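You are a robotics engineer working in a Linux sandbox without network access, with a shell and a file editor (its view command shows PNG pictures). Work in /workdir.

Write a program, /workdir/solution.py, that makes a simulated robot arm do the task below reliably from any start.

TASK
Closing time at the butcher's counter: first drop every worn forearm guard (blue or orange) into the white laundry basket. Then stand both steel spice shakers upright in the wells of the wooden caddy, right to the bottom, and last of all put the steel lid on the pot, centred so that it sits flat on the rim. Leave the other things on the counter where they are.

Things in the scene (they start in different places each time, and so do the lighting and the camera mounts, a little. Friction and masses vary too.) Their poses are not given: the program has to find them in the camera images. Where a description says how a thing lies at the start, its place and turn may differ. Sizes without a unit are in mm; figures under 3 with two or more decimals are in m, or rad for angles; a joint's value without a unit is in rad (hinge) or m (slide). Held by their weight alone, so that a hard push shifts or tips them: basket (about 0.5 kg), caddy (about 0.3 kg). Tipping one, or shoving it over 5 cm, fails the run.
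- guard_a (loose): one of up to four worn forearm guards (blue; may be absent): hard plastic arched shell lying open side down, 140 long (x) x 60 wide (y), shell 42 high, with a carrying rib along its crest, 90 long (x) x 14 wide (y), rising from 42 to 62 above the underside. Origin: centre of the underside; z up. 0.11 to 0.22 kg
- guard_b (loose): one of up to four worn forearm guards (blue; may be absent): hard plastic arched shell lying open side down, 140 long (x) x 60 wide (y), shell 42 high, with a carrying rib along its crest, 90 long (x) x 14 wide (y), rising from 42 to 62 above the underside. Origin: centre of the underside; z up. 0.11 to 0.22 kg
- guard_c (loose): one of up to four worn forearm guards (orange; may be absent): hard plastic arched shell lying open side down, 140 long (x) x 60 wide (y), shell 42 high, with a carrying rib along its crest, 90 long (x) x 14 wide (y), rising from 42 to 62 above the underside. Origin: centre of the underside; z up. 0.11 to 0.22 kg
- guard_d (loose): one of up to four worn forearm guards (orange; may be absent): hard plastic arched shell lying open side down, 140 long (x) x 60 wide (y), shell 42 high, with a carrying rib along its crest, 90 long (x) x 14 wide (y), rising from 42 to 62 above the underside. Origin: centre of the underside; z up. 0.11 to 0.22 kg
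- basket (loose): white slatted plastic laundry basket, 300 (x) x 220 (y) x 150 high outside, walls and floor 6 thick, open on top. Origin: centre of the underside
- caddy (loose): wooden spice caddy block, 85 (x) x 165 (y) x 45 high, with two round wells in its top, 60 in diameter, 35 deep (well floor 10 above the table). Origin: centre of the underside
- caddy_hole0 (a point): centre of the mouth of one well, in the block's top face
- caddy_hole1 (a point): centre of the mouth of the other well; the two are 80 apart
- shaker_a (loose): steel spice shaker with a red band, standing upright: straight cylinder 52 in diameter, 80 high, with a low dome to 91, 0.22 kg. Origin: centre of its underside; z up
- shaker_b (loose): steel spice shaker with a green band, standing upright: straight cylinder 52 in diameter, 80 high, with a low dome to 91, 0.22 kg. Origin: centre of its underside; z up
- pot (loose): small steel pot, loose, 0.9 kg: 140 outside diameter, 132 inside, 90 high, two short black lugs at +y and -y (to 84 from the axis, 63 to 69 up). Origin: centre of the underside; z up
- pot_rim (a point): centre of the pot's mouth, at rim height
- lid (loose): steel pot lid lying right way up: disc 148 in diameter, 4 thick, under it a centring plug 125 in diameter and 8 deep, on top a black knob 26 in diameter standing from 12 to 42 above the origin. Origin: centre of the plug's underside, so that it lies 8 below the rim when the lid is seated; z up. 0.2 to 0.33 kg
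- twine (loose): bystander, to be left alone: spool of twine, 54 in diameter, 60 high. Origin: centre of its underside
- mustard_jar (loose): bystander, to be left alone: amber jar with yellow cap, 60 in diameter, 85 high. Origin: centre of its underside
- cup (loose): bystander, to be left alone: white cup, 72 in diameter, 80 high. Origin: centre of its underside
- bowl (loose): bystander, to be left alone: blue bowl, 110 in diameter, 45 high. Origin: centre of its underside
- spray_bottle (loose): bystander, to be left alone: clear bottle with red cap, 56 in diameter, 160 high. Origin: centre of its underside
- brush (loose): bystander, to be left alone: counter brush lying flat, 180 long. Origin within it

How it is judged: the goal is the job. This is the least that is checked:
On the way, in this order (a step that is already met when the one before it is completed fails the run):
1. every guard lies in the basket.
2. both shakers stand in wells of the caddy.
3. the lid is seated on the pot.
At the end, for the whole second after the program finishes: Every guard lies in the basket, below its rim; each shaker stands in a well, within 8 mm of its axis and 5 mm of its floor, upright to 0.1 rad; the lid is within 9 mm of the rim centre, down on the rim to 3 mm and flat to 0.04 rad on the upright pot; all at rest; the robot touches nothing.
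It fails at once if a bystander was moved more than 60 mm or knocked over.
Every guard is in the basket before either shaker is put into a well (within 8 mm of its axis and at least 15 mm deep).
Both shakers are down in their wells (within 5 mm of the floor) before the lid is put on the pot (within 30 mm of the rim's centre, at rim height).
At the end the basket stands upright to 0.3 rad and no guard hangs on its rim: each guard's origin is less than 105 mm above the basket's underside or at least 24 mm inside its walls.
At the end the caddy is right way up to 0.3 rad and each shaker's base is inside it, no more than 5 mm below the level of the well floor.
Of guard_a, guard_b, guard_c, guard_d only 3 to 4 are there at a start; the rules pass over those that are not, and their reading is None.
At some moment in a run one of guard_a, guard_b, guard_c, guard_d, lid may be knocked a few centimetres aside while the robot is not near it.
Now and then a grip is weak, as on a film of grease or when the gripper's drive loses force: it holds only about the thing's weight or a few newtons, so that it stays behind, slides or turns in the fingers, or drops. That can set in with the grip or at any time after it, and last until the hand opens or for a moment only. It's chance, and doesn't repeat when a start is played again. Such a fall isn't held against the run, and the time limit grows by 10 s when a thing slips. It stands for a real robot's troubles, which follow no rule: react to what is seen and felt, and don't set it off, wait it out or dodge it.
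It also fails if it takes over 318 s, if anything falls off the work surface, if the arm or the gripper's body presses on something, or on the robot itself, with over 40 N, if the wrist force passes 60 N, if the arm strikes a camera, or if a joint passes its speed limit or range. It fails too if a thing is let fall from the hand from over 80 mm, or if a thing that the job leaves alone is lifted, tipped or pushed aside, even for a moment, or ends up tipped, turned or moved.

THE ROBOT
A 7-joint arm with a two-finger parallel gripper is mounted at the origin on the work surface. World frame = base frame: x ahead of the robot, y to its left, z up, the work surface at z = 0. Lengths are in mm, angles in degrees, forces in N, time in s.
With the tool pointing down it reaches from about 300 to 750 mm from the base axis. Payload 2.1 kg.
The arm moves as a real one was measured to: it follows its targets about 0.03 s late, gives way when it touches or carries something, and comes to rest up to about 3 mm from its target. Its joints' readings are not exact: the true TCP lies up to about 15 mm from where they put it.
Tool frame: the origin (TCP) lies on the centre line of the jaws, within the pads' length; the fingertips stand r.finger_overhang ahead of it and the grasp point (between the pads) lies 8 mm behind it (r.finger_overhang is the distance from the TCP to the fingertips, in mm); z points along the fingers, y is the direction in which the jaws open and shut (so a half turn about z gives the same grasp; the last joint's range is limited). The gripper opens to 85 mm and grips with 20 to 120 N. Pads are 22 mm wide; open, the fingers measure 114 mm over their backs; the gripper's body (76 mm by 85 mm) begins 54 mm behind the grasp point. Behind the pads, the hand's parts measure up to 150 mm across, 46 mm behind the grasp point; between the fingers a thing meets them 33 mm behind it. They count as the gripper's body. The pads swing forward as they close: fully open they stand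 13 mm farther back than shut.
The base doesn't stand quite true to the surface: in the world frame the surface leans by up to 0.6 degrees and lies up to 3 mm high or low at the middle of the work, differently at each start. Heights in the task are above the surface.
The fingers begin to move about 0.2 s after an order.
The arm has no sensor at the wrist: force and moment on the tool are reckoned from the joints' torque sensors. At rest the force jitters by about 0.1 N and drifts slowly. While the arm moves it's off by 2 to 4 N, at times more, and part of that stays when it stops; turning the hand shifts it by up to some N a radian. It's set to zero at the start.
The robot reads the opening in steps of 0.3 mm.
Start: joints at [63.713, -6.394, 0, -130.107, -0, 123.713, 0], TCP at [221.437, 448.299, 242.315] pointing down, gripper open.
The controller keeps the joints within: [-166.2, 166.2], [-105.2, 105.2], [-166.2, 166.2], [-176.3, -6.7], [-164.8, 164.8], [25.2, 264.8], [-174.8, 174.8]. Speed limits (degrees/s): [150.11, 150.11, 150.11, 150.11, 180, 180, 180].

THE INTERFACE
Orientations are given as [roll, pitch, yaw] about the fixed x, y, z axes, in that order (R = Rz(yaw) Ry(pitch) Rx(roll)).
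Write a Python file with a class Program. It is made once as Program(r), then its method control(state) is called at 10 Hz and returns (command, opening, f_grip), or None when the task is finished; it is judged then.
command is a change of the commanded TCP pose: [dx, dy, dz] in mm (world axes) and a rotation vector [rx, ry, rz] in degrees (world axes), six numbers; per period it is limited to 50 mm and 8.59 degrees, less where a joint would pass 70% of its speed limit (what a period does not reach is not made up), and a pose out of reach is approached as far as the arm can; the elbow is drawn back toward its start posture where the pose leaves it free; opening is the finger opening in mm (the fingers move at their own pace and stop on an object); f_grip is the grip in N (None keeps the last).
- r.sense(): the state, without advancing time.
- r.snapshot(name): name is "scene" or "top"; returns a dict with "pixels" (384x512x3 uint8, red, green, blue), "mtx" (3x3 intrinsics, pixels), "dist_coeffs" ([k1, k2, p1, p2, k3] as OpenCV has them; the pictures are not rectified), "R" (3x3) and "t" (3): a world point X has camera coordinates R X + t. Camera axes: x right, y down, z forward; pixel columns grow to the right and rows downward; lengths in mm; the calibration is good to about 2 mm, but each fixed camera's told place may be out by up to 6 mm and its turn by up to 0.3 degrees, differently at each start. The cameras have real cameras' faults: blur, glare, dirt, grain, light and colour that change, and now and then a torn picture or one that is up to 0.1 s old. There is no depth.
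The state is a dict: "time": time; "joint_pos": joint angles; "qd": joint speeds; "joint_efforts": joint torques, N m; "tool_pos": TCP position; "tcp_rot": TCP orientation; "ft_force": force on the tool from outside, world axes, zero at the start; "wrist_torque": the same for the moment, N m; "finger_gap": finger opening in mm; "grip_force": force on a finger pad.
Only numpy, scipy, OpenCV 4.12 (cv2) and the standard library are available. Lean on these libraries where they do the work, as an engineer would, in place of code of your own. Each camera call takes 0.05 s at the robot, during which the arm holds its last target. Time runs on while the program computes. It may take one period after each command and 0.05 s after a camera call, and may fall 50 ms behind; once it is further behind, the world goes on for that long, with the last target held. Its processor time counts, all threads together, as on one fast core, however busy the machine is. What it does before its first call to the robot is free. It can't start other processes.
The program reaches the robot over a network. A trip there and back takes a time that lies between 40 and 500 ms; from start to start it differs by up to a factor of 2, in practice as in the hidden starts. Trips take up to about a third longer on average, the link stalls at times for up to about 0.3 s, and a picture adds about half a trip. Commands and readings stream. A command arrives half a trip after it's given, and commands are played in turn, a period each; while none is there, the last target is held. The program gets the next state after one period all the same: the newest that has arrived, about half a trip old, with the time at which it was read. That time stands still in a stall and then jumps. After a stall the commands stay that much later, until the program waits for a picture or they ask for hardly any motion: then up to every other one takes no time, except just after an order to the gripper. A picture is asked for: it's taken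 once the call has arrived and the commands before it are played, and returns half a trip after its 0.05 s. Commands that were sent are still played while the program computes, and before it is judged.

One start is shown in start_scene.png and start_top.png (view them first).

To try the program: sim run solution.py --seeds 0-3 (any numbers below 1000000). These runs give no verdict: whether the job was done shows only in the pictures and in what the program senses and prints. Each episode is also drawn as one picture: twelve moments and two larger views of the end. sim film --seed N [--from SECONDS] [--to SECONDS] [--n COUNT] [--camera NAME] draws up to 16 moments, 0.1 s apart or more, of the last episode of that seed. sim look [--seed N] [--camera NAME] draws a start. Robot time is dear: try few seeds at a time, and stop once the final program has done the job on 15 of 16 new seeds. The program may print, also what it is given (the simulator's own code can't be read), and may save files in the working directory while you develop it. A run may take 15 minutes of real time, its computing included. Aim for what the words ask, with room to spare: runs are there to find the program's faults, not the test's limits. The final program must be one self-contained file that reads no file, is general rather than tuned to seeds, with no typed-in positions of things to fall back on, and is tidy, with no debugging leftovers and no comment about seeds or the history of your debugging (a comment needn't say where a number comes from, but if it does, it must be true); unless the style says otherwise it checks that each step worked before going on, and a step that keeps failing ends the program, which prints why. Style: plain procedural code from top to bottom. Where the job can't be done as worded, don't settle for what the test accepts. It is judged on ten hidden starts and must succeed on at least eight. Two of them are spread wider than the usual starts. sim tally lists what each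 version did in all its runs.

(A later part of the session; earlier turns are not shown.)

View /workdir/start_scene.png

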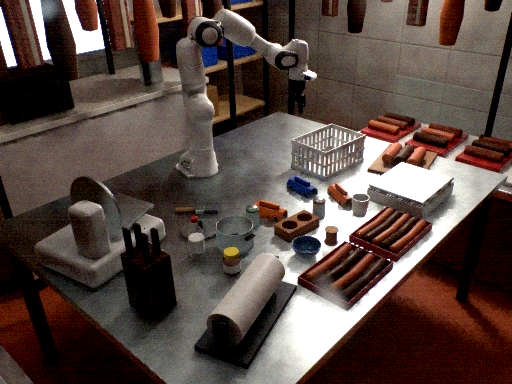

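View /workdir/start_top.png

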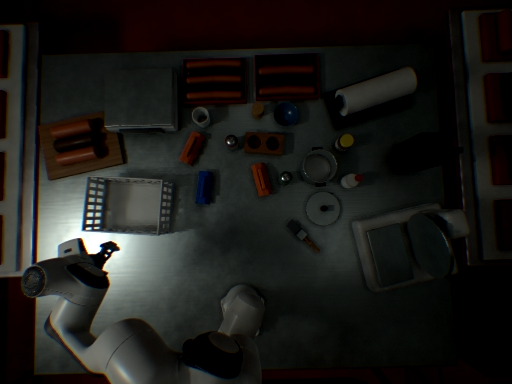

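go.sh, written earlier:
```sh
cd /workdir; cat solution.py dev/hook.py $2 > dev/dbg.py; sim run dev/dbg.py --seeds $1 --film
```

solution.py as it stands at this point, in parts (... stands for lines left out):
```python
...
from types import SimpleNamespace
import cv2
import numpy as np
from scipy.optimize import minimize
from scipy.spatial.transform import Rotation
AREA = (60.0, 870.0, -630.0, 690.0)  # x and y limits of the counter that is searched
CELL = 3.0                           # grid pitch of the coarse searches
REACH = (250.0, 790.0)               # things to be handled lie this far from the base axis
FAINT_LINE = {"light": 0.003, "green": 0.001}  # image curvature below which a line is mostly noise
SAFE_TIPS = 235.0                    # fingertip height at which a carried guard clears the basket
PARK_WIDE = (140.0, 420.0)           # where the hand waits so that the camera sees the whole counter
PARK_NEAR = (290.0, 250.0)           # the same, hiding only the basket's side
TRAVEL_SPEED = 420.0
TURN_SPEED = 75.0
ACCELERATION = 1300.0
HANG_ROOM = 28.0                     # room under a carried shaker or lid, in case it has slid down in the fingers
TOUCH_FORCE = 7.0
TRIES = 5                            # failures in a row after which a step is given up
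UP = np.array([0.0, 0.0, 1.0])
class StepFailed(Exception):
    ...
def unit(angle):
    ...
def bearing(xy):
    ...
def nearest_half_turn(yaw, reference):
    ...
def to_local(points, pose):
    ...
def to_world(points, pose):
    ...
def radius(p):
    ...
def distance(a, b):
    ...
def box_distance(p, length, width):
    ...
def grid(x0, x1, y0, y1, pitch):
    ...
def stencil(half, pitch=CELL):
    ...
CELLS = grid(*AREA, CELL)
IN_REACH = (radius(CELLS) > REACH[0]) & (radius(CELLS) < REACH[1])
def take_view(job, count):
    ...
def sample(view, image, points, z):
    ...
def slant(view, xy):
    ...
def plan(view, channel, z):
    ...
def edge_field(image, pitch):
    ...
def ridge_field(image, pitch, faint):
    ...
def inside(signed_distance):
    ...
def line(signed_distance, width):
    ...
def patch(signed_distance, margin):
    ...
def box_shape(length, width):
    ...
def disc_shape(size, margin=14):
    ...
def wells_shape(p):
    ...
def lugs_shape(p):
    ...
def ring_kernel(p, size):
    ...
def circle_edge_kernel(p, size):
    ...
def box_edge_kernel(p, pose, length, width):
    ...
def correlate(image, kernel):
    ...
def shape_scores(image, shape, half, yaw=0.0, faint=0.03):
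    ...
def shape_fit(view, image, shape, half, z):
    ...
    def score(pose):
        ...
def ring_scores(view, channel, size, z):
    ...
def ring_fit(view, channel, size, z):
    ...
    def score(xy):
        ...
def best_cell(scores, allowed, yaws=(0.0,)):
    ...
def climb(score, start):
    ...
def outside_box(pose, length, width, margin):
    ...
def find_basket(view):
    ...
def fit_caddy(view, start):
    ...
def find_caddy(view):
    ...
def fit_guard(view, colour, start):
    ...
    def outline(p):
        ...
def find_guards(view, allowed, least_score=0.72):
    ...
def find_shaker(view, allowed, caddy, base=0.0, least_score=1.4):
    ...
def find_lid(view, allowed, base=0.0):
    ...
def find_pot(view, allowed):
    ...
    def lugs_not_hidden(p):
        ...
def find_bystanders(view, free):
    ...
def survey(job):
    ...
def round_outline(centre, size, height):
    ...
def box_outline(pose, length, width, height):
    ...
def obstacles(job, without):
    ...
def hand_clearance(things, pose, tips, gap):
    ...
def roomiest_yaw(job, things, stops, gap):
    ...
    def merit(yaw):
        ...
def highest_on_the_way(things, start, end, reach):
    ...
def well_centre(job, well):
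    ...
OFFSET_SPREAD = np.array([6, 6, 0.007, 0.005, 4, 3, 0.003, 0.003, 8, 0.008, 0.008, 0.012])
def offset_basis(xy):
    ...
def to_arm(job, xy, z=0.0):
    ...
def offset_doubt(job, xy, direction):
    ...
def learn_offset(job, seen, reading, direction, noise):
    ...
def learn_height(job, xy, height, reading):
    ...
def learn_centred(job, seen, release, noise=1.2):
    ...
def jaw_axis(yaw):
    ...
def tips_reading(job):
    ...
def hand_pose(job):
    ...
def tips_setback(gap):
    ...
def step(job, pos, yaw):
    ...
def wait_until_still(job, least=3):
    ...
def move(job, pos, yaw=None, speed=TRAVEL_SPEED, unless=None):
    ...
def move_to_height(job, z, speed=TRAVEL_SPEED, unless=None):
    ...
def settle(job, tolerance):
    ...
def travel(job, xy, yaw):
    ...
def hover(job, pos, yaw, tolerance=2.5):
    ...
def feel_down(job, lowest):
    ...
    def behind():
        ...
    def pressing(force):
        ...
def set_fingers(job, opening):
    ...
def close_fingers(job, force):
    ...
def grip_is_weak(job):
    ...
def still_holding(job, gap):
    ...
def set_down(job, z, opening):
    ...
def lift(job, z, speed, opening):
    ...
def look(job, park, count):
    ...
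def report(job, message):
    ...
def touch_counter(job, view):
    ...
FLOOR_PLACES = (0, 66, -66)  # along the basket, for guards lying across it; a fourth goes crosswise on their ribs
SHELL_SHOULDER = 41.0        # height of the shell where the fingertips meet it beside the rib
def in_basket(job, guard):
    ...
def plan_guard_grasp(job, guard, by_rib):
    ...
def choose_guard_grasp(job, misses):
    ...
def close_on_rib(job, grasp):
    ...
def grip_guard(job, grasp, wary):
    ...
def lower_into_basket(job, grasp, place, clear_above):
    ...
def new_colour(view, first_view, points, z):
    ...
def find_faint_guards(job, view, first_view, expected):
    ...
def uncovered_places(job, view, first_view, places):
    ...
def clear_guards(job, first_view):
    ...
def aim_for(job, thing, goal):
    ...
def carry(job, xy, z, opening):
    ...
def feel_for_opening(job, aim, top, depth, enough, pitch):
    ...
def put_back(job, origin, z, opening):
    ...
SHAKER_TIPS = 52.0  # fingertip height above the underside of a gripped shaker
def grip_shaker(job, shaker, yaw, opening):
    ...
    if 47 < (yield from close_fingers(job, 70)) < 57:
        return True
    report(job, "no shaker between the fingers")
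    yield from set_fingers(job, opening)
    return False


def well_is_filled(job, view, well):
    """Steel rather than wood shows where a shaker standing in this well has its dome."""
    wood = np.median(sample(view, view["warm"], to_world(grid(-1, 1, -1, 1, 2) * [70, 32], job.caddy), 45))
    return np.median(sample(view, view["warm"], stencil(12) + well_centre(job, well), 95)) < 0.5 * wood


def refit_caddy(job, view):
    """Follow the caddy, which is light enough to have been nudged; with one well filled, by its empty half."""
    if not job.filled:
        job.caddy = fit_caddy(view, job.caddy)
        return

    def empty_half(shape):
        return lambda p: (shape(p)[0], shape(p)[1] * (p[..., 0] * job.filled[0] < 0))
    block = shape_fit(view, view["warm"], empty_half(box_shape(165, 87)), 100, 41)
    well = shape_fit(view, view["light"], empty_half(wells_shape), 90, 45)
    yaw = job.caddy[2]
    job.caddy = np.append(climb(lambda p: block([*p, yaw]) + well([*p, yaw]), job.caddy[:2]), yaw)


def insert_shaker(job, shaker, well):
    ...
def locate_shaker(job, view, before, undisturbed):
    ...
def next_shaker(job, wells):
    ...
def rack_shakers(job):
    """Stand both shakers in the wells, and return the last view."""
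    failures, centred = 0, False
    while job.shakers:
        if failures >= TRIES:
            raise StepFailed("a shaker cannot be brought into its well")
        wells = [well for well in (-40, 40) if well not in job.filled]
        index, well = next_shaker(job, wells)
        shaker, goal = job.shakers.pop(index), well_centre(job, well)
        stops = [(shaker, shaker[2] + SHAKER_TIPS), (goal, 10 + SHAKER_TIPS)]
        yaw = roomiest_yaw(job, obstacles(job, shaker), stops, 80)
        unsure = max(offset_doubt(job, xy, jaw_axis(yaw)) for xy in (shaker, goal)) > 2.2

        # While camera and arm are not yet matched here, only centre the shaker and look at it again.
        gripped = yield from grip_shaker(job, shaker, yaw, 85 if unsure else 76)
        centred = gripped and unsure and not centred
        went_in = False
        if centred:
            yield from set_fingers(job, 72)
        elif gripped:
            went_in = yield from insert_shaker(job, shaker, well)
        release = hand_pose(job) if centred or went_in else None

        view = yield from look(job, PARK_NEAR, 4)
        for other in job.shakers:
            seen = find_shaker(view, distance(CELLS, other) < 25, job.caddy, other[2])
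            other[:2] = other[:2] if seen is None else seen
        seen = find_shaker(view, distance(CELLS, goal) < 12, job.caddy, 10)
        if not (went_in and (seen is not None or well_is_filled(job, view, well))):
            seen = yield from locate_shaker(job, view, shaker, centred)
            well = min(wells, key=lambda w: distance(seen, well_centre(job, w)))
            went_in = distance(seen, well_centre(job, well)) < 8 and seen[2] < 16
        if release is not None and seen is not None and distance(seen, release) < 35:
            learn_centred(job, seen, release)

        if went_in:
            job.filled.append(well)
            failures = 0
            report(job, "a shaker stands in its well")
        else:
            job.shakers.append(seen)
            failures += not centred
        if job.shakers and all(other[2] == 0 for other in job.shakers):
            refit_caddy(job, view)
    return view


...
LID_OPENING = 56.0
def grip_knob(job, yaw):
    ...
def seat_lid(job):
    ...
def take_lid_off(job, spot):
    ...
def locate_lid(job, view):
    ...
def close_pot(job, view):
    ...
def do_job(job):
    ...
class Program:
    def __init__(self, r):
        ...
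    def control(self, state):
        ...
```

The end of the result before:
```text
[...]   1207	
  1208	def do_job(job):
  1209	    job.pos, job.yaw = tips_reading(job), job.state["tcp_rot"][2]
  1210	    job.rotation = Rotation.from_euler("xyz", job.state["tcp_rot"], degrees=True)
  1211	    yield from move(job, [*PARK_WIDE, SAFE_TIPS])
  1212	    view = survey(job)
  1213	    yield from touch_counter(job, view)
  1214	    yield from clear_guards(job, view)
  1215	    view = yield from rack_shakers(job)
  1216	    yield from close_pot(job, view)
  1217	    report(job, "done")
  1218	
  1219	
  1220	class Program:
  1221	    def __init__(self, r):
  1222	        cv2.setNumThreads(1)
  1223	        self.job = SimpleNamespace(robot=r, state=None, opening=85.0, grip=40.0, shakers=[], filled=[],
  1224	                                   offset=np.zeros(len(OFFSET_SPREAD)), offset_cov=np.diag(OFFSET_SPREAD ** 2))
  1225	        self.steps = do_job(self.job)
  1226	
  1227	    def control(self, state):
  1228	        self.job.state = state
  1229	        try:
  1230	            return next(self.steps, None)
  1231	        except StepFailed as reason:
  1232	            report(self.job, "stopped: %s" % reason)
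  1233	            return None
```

```bash
cd /workdir && sed -n 314,353p solution.py; echo ......; sed -n 916,952p solution.py; cat dev/ed.py; cat dev/go.sh; cat dev/z11.py; sim tally
```

```text
            if score < least_score - 0.17:
                break
            pose, as_guard = fit_guard(view, colour, start)
            centre = climb(as_bowl, pose[:2])
            if as_bowl(centre) > as_guard:
                left &= distance(CELLS, centre) > 75
            else:
                left &= outside_box(pose, 140, 60, 20) & (distance(CELLS, start) > 30)
                found.append(((score + as_guard) / 2, pose))
    return [pose for score, pose in sorted(found, key=lambda f: -f[0]) if score > least_score]


def find_shaker(view, allowed, caddy, base=0.0, least_score=1.4):
    """Axis of the best upright shaker standing at height `base` among the allowed cells, or None."""
    light = plan(view, "light", base + 78)
    scores = (np.abs(ring_scores(view, "green", 50, base + 76))                       # coloured band
              - ring_scores(view, "light", 48, base + 78)                             # dark shoulder
              + np.minimum(shape_scores(light, disc_shape(34, 10), 33), 0.45)         # bright dome
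              + correlate(edge_field(light, CELL), circle_edge_kernel(stencil(33), 50))
              - 2 * np.abs(cv2.GaussianBlur(plan(view, "warm", base + 80), (0, 0), 3))  # steel has no colour
              - 0.003 * np.maximum(distance(CELLS, caddy) - 280, 0))                  # prefer the caddy's surroundings
    pose, score = best_cell(scores, allowed & IN_REACH)
    if score < least_score:
        return None
    band, shoulder = ring_fit(view, "green", 50, base + 76), ring_fit(view, "light", 48, base + 78)
    return climb(lambda p: abs(band(p)) - 0.3 * shoulder(p), pose[:2])


def find_lid(view, allowed, base=0.0):
    """Axis of the lid, taken to lie at height `base`, from its dark outline and its black knob, or None."""
    outlines = ring_scores(view, "light", 153, base + 6)
    knobs = shape_scores(plan(view, "light", base + 28), disc_shape(27), 33)
    pose, score = best_cell(-outlines - knobs, allowed)
    if score < (0.7 if base else 1.0):  # on the pot no shadow outlines it
        return None
    outline = ring_fit(view, "light", 153, base + 6)
    knob = shape_fit(view, view["light"], disc_shape(27), 33, base + 28)
    return climb(lambda p: -outline(p) - knob(p), pose[:2])


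......
# ---------------------------------------------------------------- fitting round things into round openings

def aim_for(job, thing, goal):
    """Where the hand must be for the round thing it has just gripped, seen at `thing`, to be over `goal`.

    Across the jaws the thing is on the hand's centre line; along the pads it sits wherever it was gripped.
    The height is that of the hand with the thing standing on the counter there.
    """
    across = jaw_axis(job.yaw)
    off_centre = tips_reading(job) - to_arm(job, thing, thing[2])
    return to_arm(job, goal) + off_centre - across * (across @ off_centre)


def carry(job, xy, z, opening):
    """Lift the gripped thing to the hand height z and bring it above xy. False if it is no longer held."""
    gap = job.state["finger_gap"]
    if not (yield from lift(job, z, 180, opening)):
        return False
    yield from move(job, [*xy[:2], z], speed=220)
    yield from wait_until_still(job)
    if not still_holding(job, gap):
        report(job, "it slipped out of the fingers on the way")
    return still_holding(job, gap)


def feel_for_opening(job, aim, top, depth, enough, pitch):
    """Lower the held thing at points about `aim` until it sinks at least `enough` below the hand height `top`."""
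    gap = job.state["finger_gap"]
    shifts = [pitch * size * unit(first + turn) for size, first in ((1, 0), (np.sqrt(3), 30), (2, 0))
              for turn in (0, 180, 120, 300, 240, 60)]
    for count, shift in enumerate([np.zeros(2)] + shifts):
        yield from move(job, [*(aim[:2] + shift), job.pos[2]], speed=80)
        yield from settle(job, 1.0)
        yield from feel_down(job, top - depth - 10)
        if not still_holding(job, gap):
            report(job, "it slipped out of the fingers over the opening")
            return False
P='/workdir/solution.py'
class Ed:
    def __enter__(s): s.t=open(P).read(); return s
    def __exit__(s,a,b,c):
        if a is None: open(P,'w').write(s.t)
    def rep(s,a,b):
        assert s.t.count(a)==1,(s.t.count(a),a); s.t=s.t.replace(a,b)
    def cut(s,a,b,new):
        i=s.t.index(a); j=s.t.index(b,i); s.t=s.t[:i]+new+s.t[j:]
cd /workdir; cat solution.py dev/hook.py $2 > dev/dbg.py; sim run dev/dbg.py --seeds $1 --film
from tv import *
from rl import rd
import glob,re,solution
def one(n):
    L,P,J=rd(n); j=SimpleNamespace(**J[-1]); out=[]
    def lid(v,al,base): return best_cell(-ring_scores(v,'light',153,base+6)-shape_scores(plan(v,'light',base+28),disc_shape(27),33),al)[1]
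    v=take_view(fake(P[-1][1]),4); v0=take_view(fake(P[0][1]),4); near=distance(CELLS,j.pot)<70
    p0=find_pot(v0,IN_REACH)
    s='%s lid on pot %.2f  open pot %.2f lid on counter %.2f'%(n,lid(v,near,84),lid(v0,near,84),lid(v0,IN_REACH,0))
    for w in (-40,40):
        al=distance(CELLS,well_centre(j,w))<12
        sc=[max([t for t in np.arange(0,2.6,.2) if find_shaker(x,al,j.caddy,10,t) is not None],default=-1) for x in (v,v0)]
        s+='  well %.1f/%.1f %d%d'%(*sc,well_is_filled(j,v,w),well_is_filled(j,v0,w))
    return s+' lid-pot %.0f'%distance(find_lid(v0,IN_REACH),p0)
print(*Pool(4).map(one,['22664926','22664884','22665119','22664765','22853159','22853271','22853022','22853146','22957728','22964602','22984350','23086521']),sep='\n')
version 1, dev/cap.py: 2 runs, on seeds 0-1; peak wrist force 0 N, highest fall 0 mm, largest shift of a thing to be left alone 0 mm
version 2, dev/cap.py: 22 runs, on seeds 2-23; peak wrist force 0 N, highest fall 0 mm, largest shift of a thing to be left alone 0 mm
version 3, dev/exp1.py: 1 runs, on seeds 3; peak wrist force 21 N, highest fall 0 mm, largest shift of a thing to be left alone 0 mm
version 4, dev/cap.py: 40 runs, on seeds 24-63; peak wrist force 0 N, highest fall 0 mm, largest shift of a thing to be left alone 0 mm
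version 5, dev/dbg.py: 1 runs, on seeds 3; peak wrist force 60 N, highest fall 0 mm, largest shift of a thing to be left alone 0 mm
version 6, dev/dbg.py: 1 runs, on seeds 3; peak wrist force 14 N, highest fall 0 mm, largest shift of a thing to be left alone 0 mm
version 7, dev/dbg.py: 4 runs, on seeds 0-3; peak wrist force 23 N, highest fall 1 mm, largest shift of a thing to be left alone 0 mm
version 8, dev/dbg.py: 8 runs, on seeds 100-107; peak wrist force 28 N, highest fall 6 mm, largest shift of a thing to be left alone 0 mm
version 9, dev/dbg.py: 4 runs, on seeds 200-203; peak wrist force 28 N, highest fall 38 mm, largest shift of a thing to be left alone 15 mm
version 10, dev/dbg.py: 4 runs, on seeds 210-213; peak wrist force 26 N, highest fall 0 mm, largest shift of a thing to be left alone 0 mm
version 11, dev/dbg.py: 4 runs, on seeds 210-213; peak wrist force 24 N, highest fall 157 mm, largest shift of a thing to be left alone 0 mm
The program as it stands hasn't run.
```

```bash
cd /workdir/dev && python - <<'E'
from ed import Ed
with Ed() as e:
    e.rep("if score < (0.7 if base else 1.0):  # on the pot no shadow outlines it","if score < 0.93:")
    e.cut("def well_is_filled","def refit_caddy","")
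    e.rep("""        seen = find_shaker(view, distance(CELLS, goal) < 12, job.caddy, 10)
        if not (went_in and (seen is not None or well_is_filled(job, view, well))):
""","""        seen = find_shaker(view, distance(CELLS, goal) < 12, job.caddy, 10, 1.15) if went_in else None
        if seen is None:
""")
    e.rep("if release is not None and seen is not None and distance","if release is not None and distance")
E
cd .. && python -m py_compile solution.py && python -m pyflakes solution.py; time sim run solution.py --seeds 300-303 --film
```

```text
seed 300: ran (185.01 s, 6.88 s of it while the program computed)
  peaks (forces smoothed over 0.04 s; joint_speed as a share of its limit): {'wrist_N': 19.9, 'joint_speed': 0.5}
  printed:
     11.4 s  the counter is felt at 3.5
     38.5 s  a guard is set down -1 above the basket's floor
     64.2 s  a guard is set down -0 above the basket's floor
     87.5 s  a guard is set down -3 above the basket's floor
    104.2 s  a guard is set down 62 above the basket's floor
    106.6 s  all guards are in the basket
    136.0 s  it sinks 32.0 of 35 at try 1
    139.5 s  a shaker stands in its well
    155.7 s  it sinks 35.2 of 35 at try 1
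    160.3 s  a shaker stands in its well
    178.3 s  it sinks 7.9 of 8 at try 1
    182.5 s  the lid is seated, seen 2.9 from where the pot's centre was
    182.5 s  done
seed 301: ran (158.68 s, 6.27 s of it while the program computed)
  peaks (forces smoothed over 0.04 s; joint_speed as a share of its limit): {'wrist_N': 18.78, 'joint_speed': 0.44}
  printed:
     10.3 s  the counter is felt at 2.6
     35.1 s  a guard is set down 1 above the basket's floor
     58.4 s  a guard is set down 2 above the basket's floor
     77.7 s  a guard is set down 1 above the basket's floor
     80.4 s  all guards are in the basket
    106.6 s  it sinks 35.6 of 35 at try 1
    110.7 s  a shaker stands in its well
    128.8 s  it sinks 35.8 of 35 at try 1
    132.7 s  a shaker stands in its well
    152.8 s  it sinks 7.8 of 8 at try 1
    156.5 s  the lid is seated, seen 2.2 from where the pot's centre was
    156.5 s  done
seed 302: ran (169.75 s, 7.16 s of it while the program computed)
  peaks (forces smoothed over 0.04 s; joint_speed as a share of its limit): {'wrist_N': 21.3, 'joint_speed': 0.56}
  printed:
     10.9 s  the counter is felt at 3.2
     37.9 s  a guard is set down 1 above the basket's floor
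     58.2 s  a guard is set down 4 above the basket's floor
     75.8 s  a guard is set down -2 above the basket's floor
     93.1 s  a guard is set down 57 above the basket's floor
     95.5 s  all guards are in the basket
    123.2 s  it sinks 34.5 of 35 at try 1
    126.2 s  a shaker stands in its well
    141.8 s  it sinks 35.5 of 35 at try 1
    145.1 s  a shaker stands in its well
    163.5 s  it sinks 7.8 of 8 at try 1
    167.5 s  the lid is seated, seen 2.4 from where the pot's centre was
    167.5 s  done
seed 303: ran (194.06 s, 6.92 s of it while the program computed)
  peaks (forces smoothed over 0.04 s; joint_speed as a share of its limit): {'wrist_N': 23.2, 'joint_speed': 0.58}
  printed:
     10.7 s  the counter is felt at 3.5
     36.4 s  a guard is set down -1 above the basket's floor
     56.1 s  a guard is set down -1 above the basket's floor
     74.8 s  a guard is set down -1 above the basket's floor
     77.3 s  all guards are in the basket
    102.3 s  it sinks 35.5 of 35 at try 1
    106.3 s  a shaker stands in its well
    133.4 s  it sinks 35.7 of 35 at try 1
    137.6 s  a shaker stands in its well
    148.0 s  the grip is giving way: setting it down
    186.6 s  it sinks 7.9 of 8 at try 9
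    191.9 s  the lid is seated, seen 4.4 from where the pot's centre was
    191.9 s  done
seed 300 drawn, picture: /workdir/pics/film_95_300.png
seed 301 drawn, picture: /workdir/pics/film_95_301.png
seed 302 drawn, picture: /workdir/pics/film_95_302.png
seed 303 drawn, picture: /workdir/pics/film_95_303.png
4 run

real	2m22.407s
user	0m0.027s
sys	0m0.001s
```

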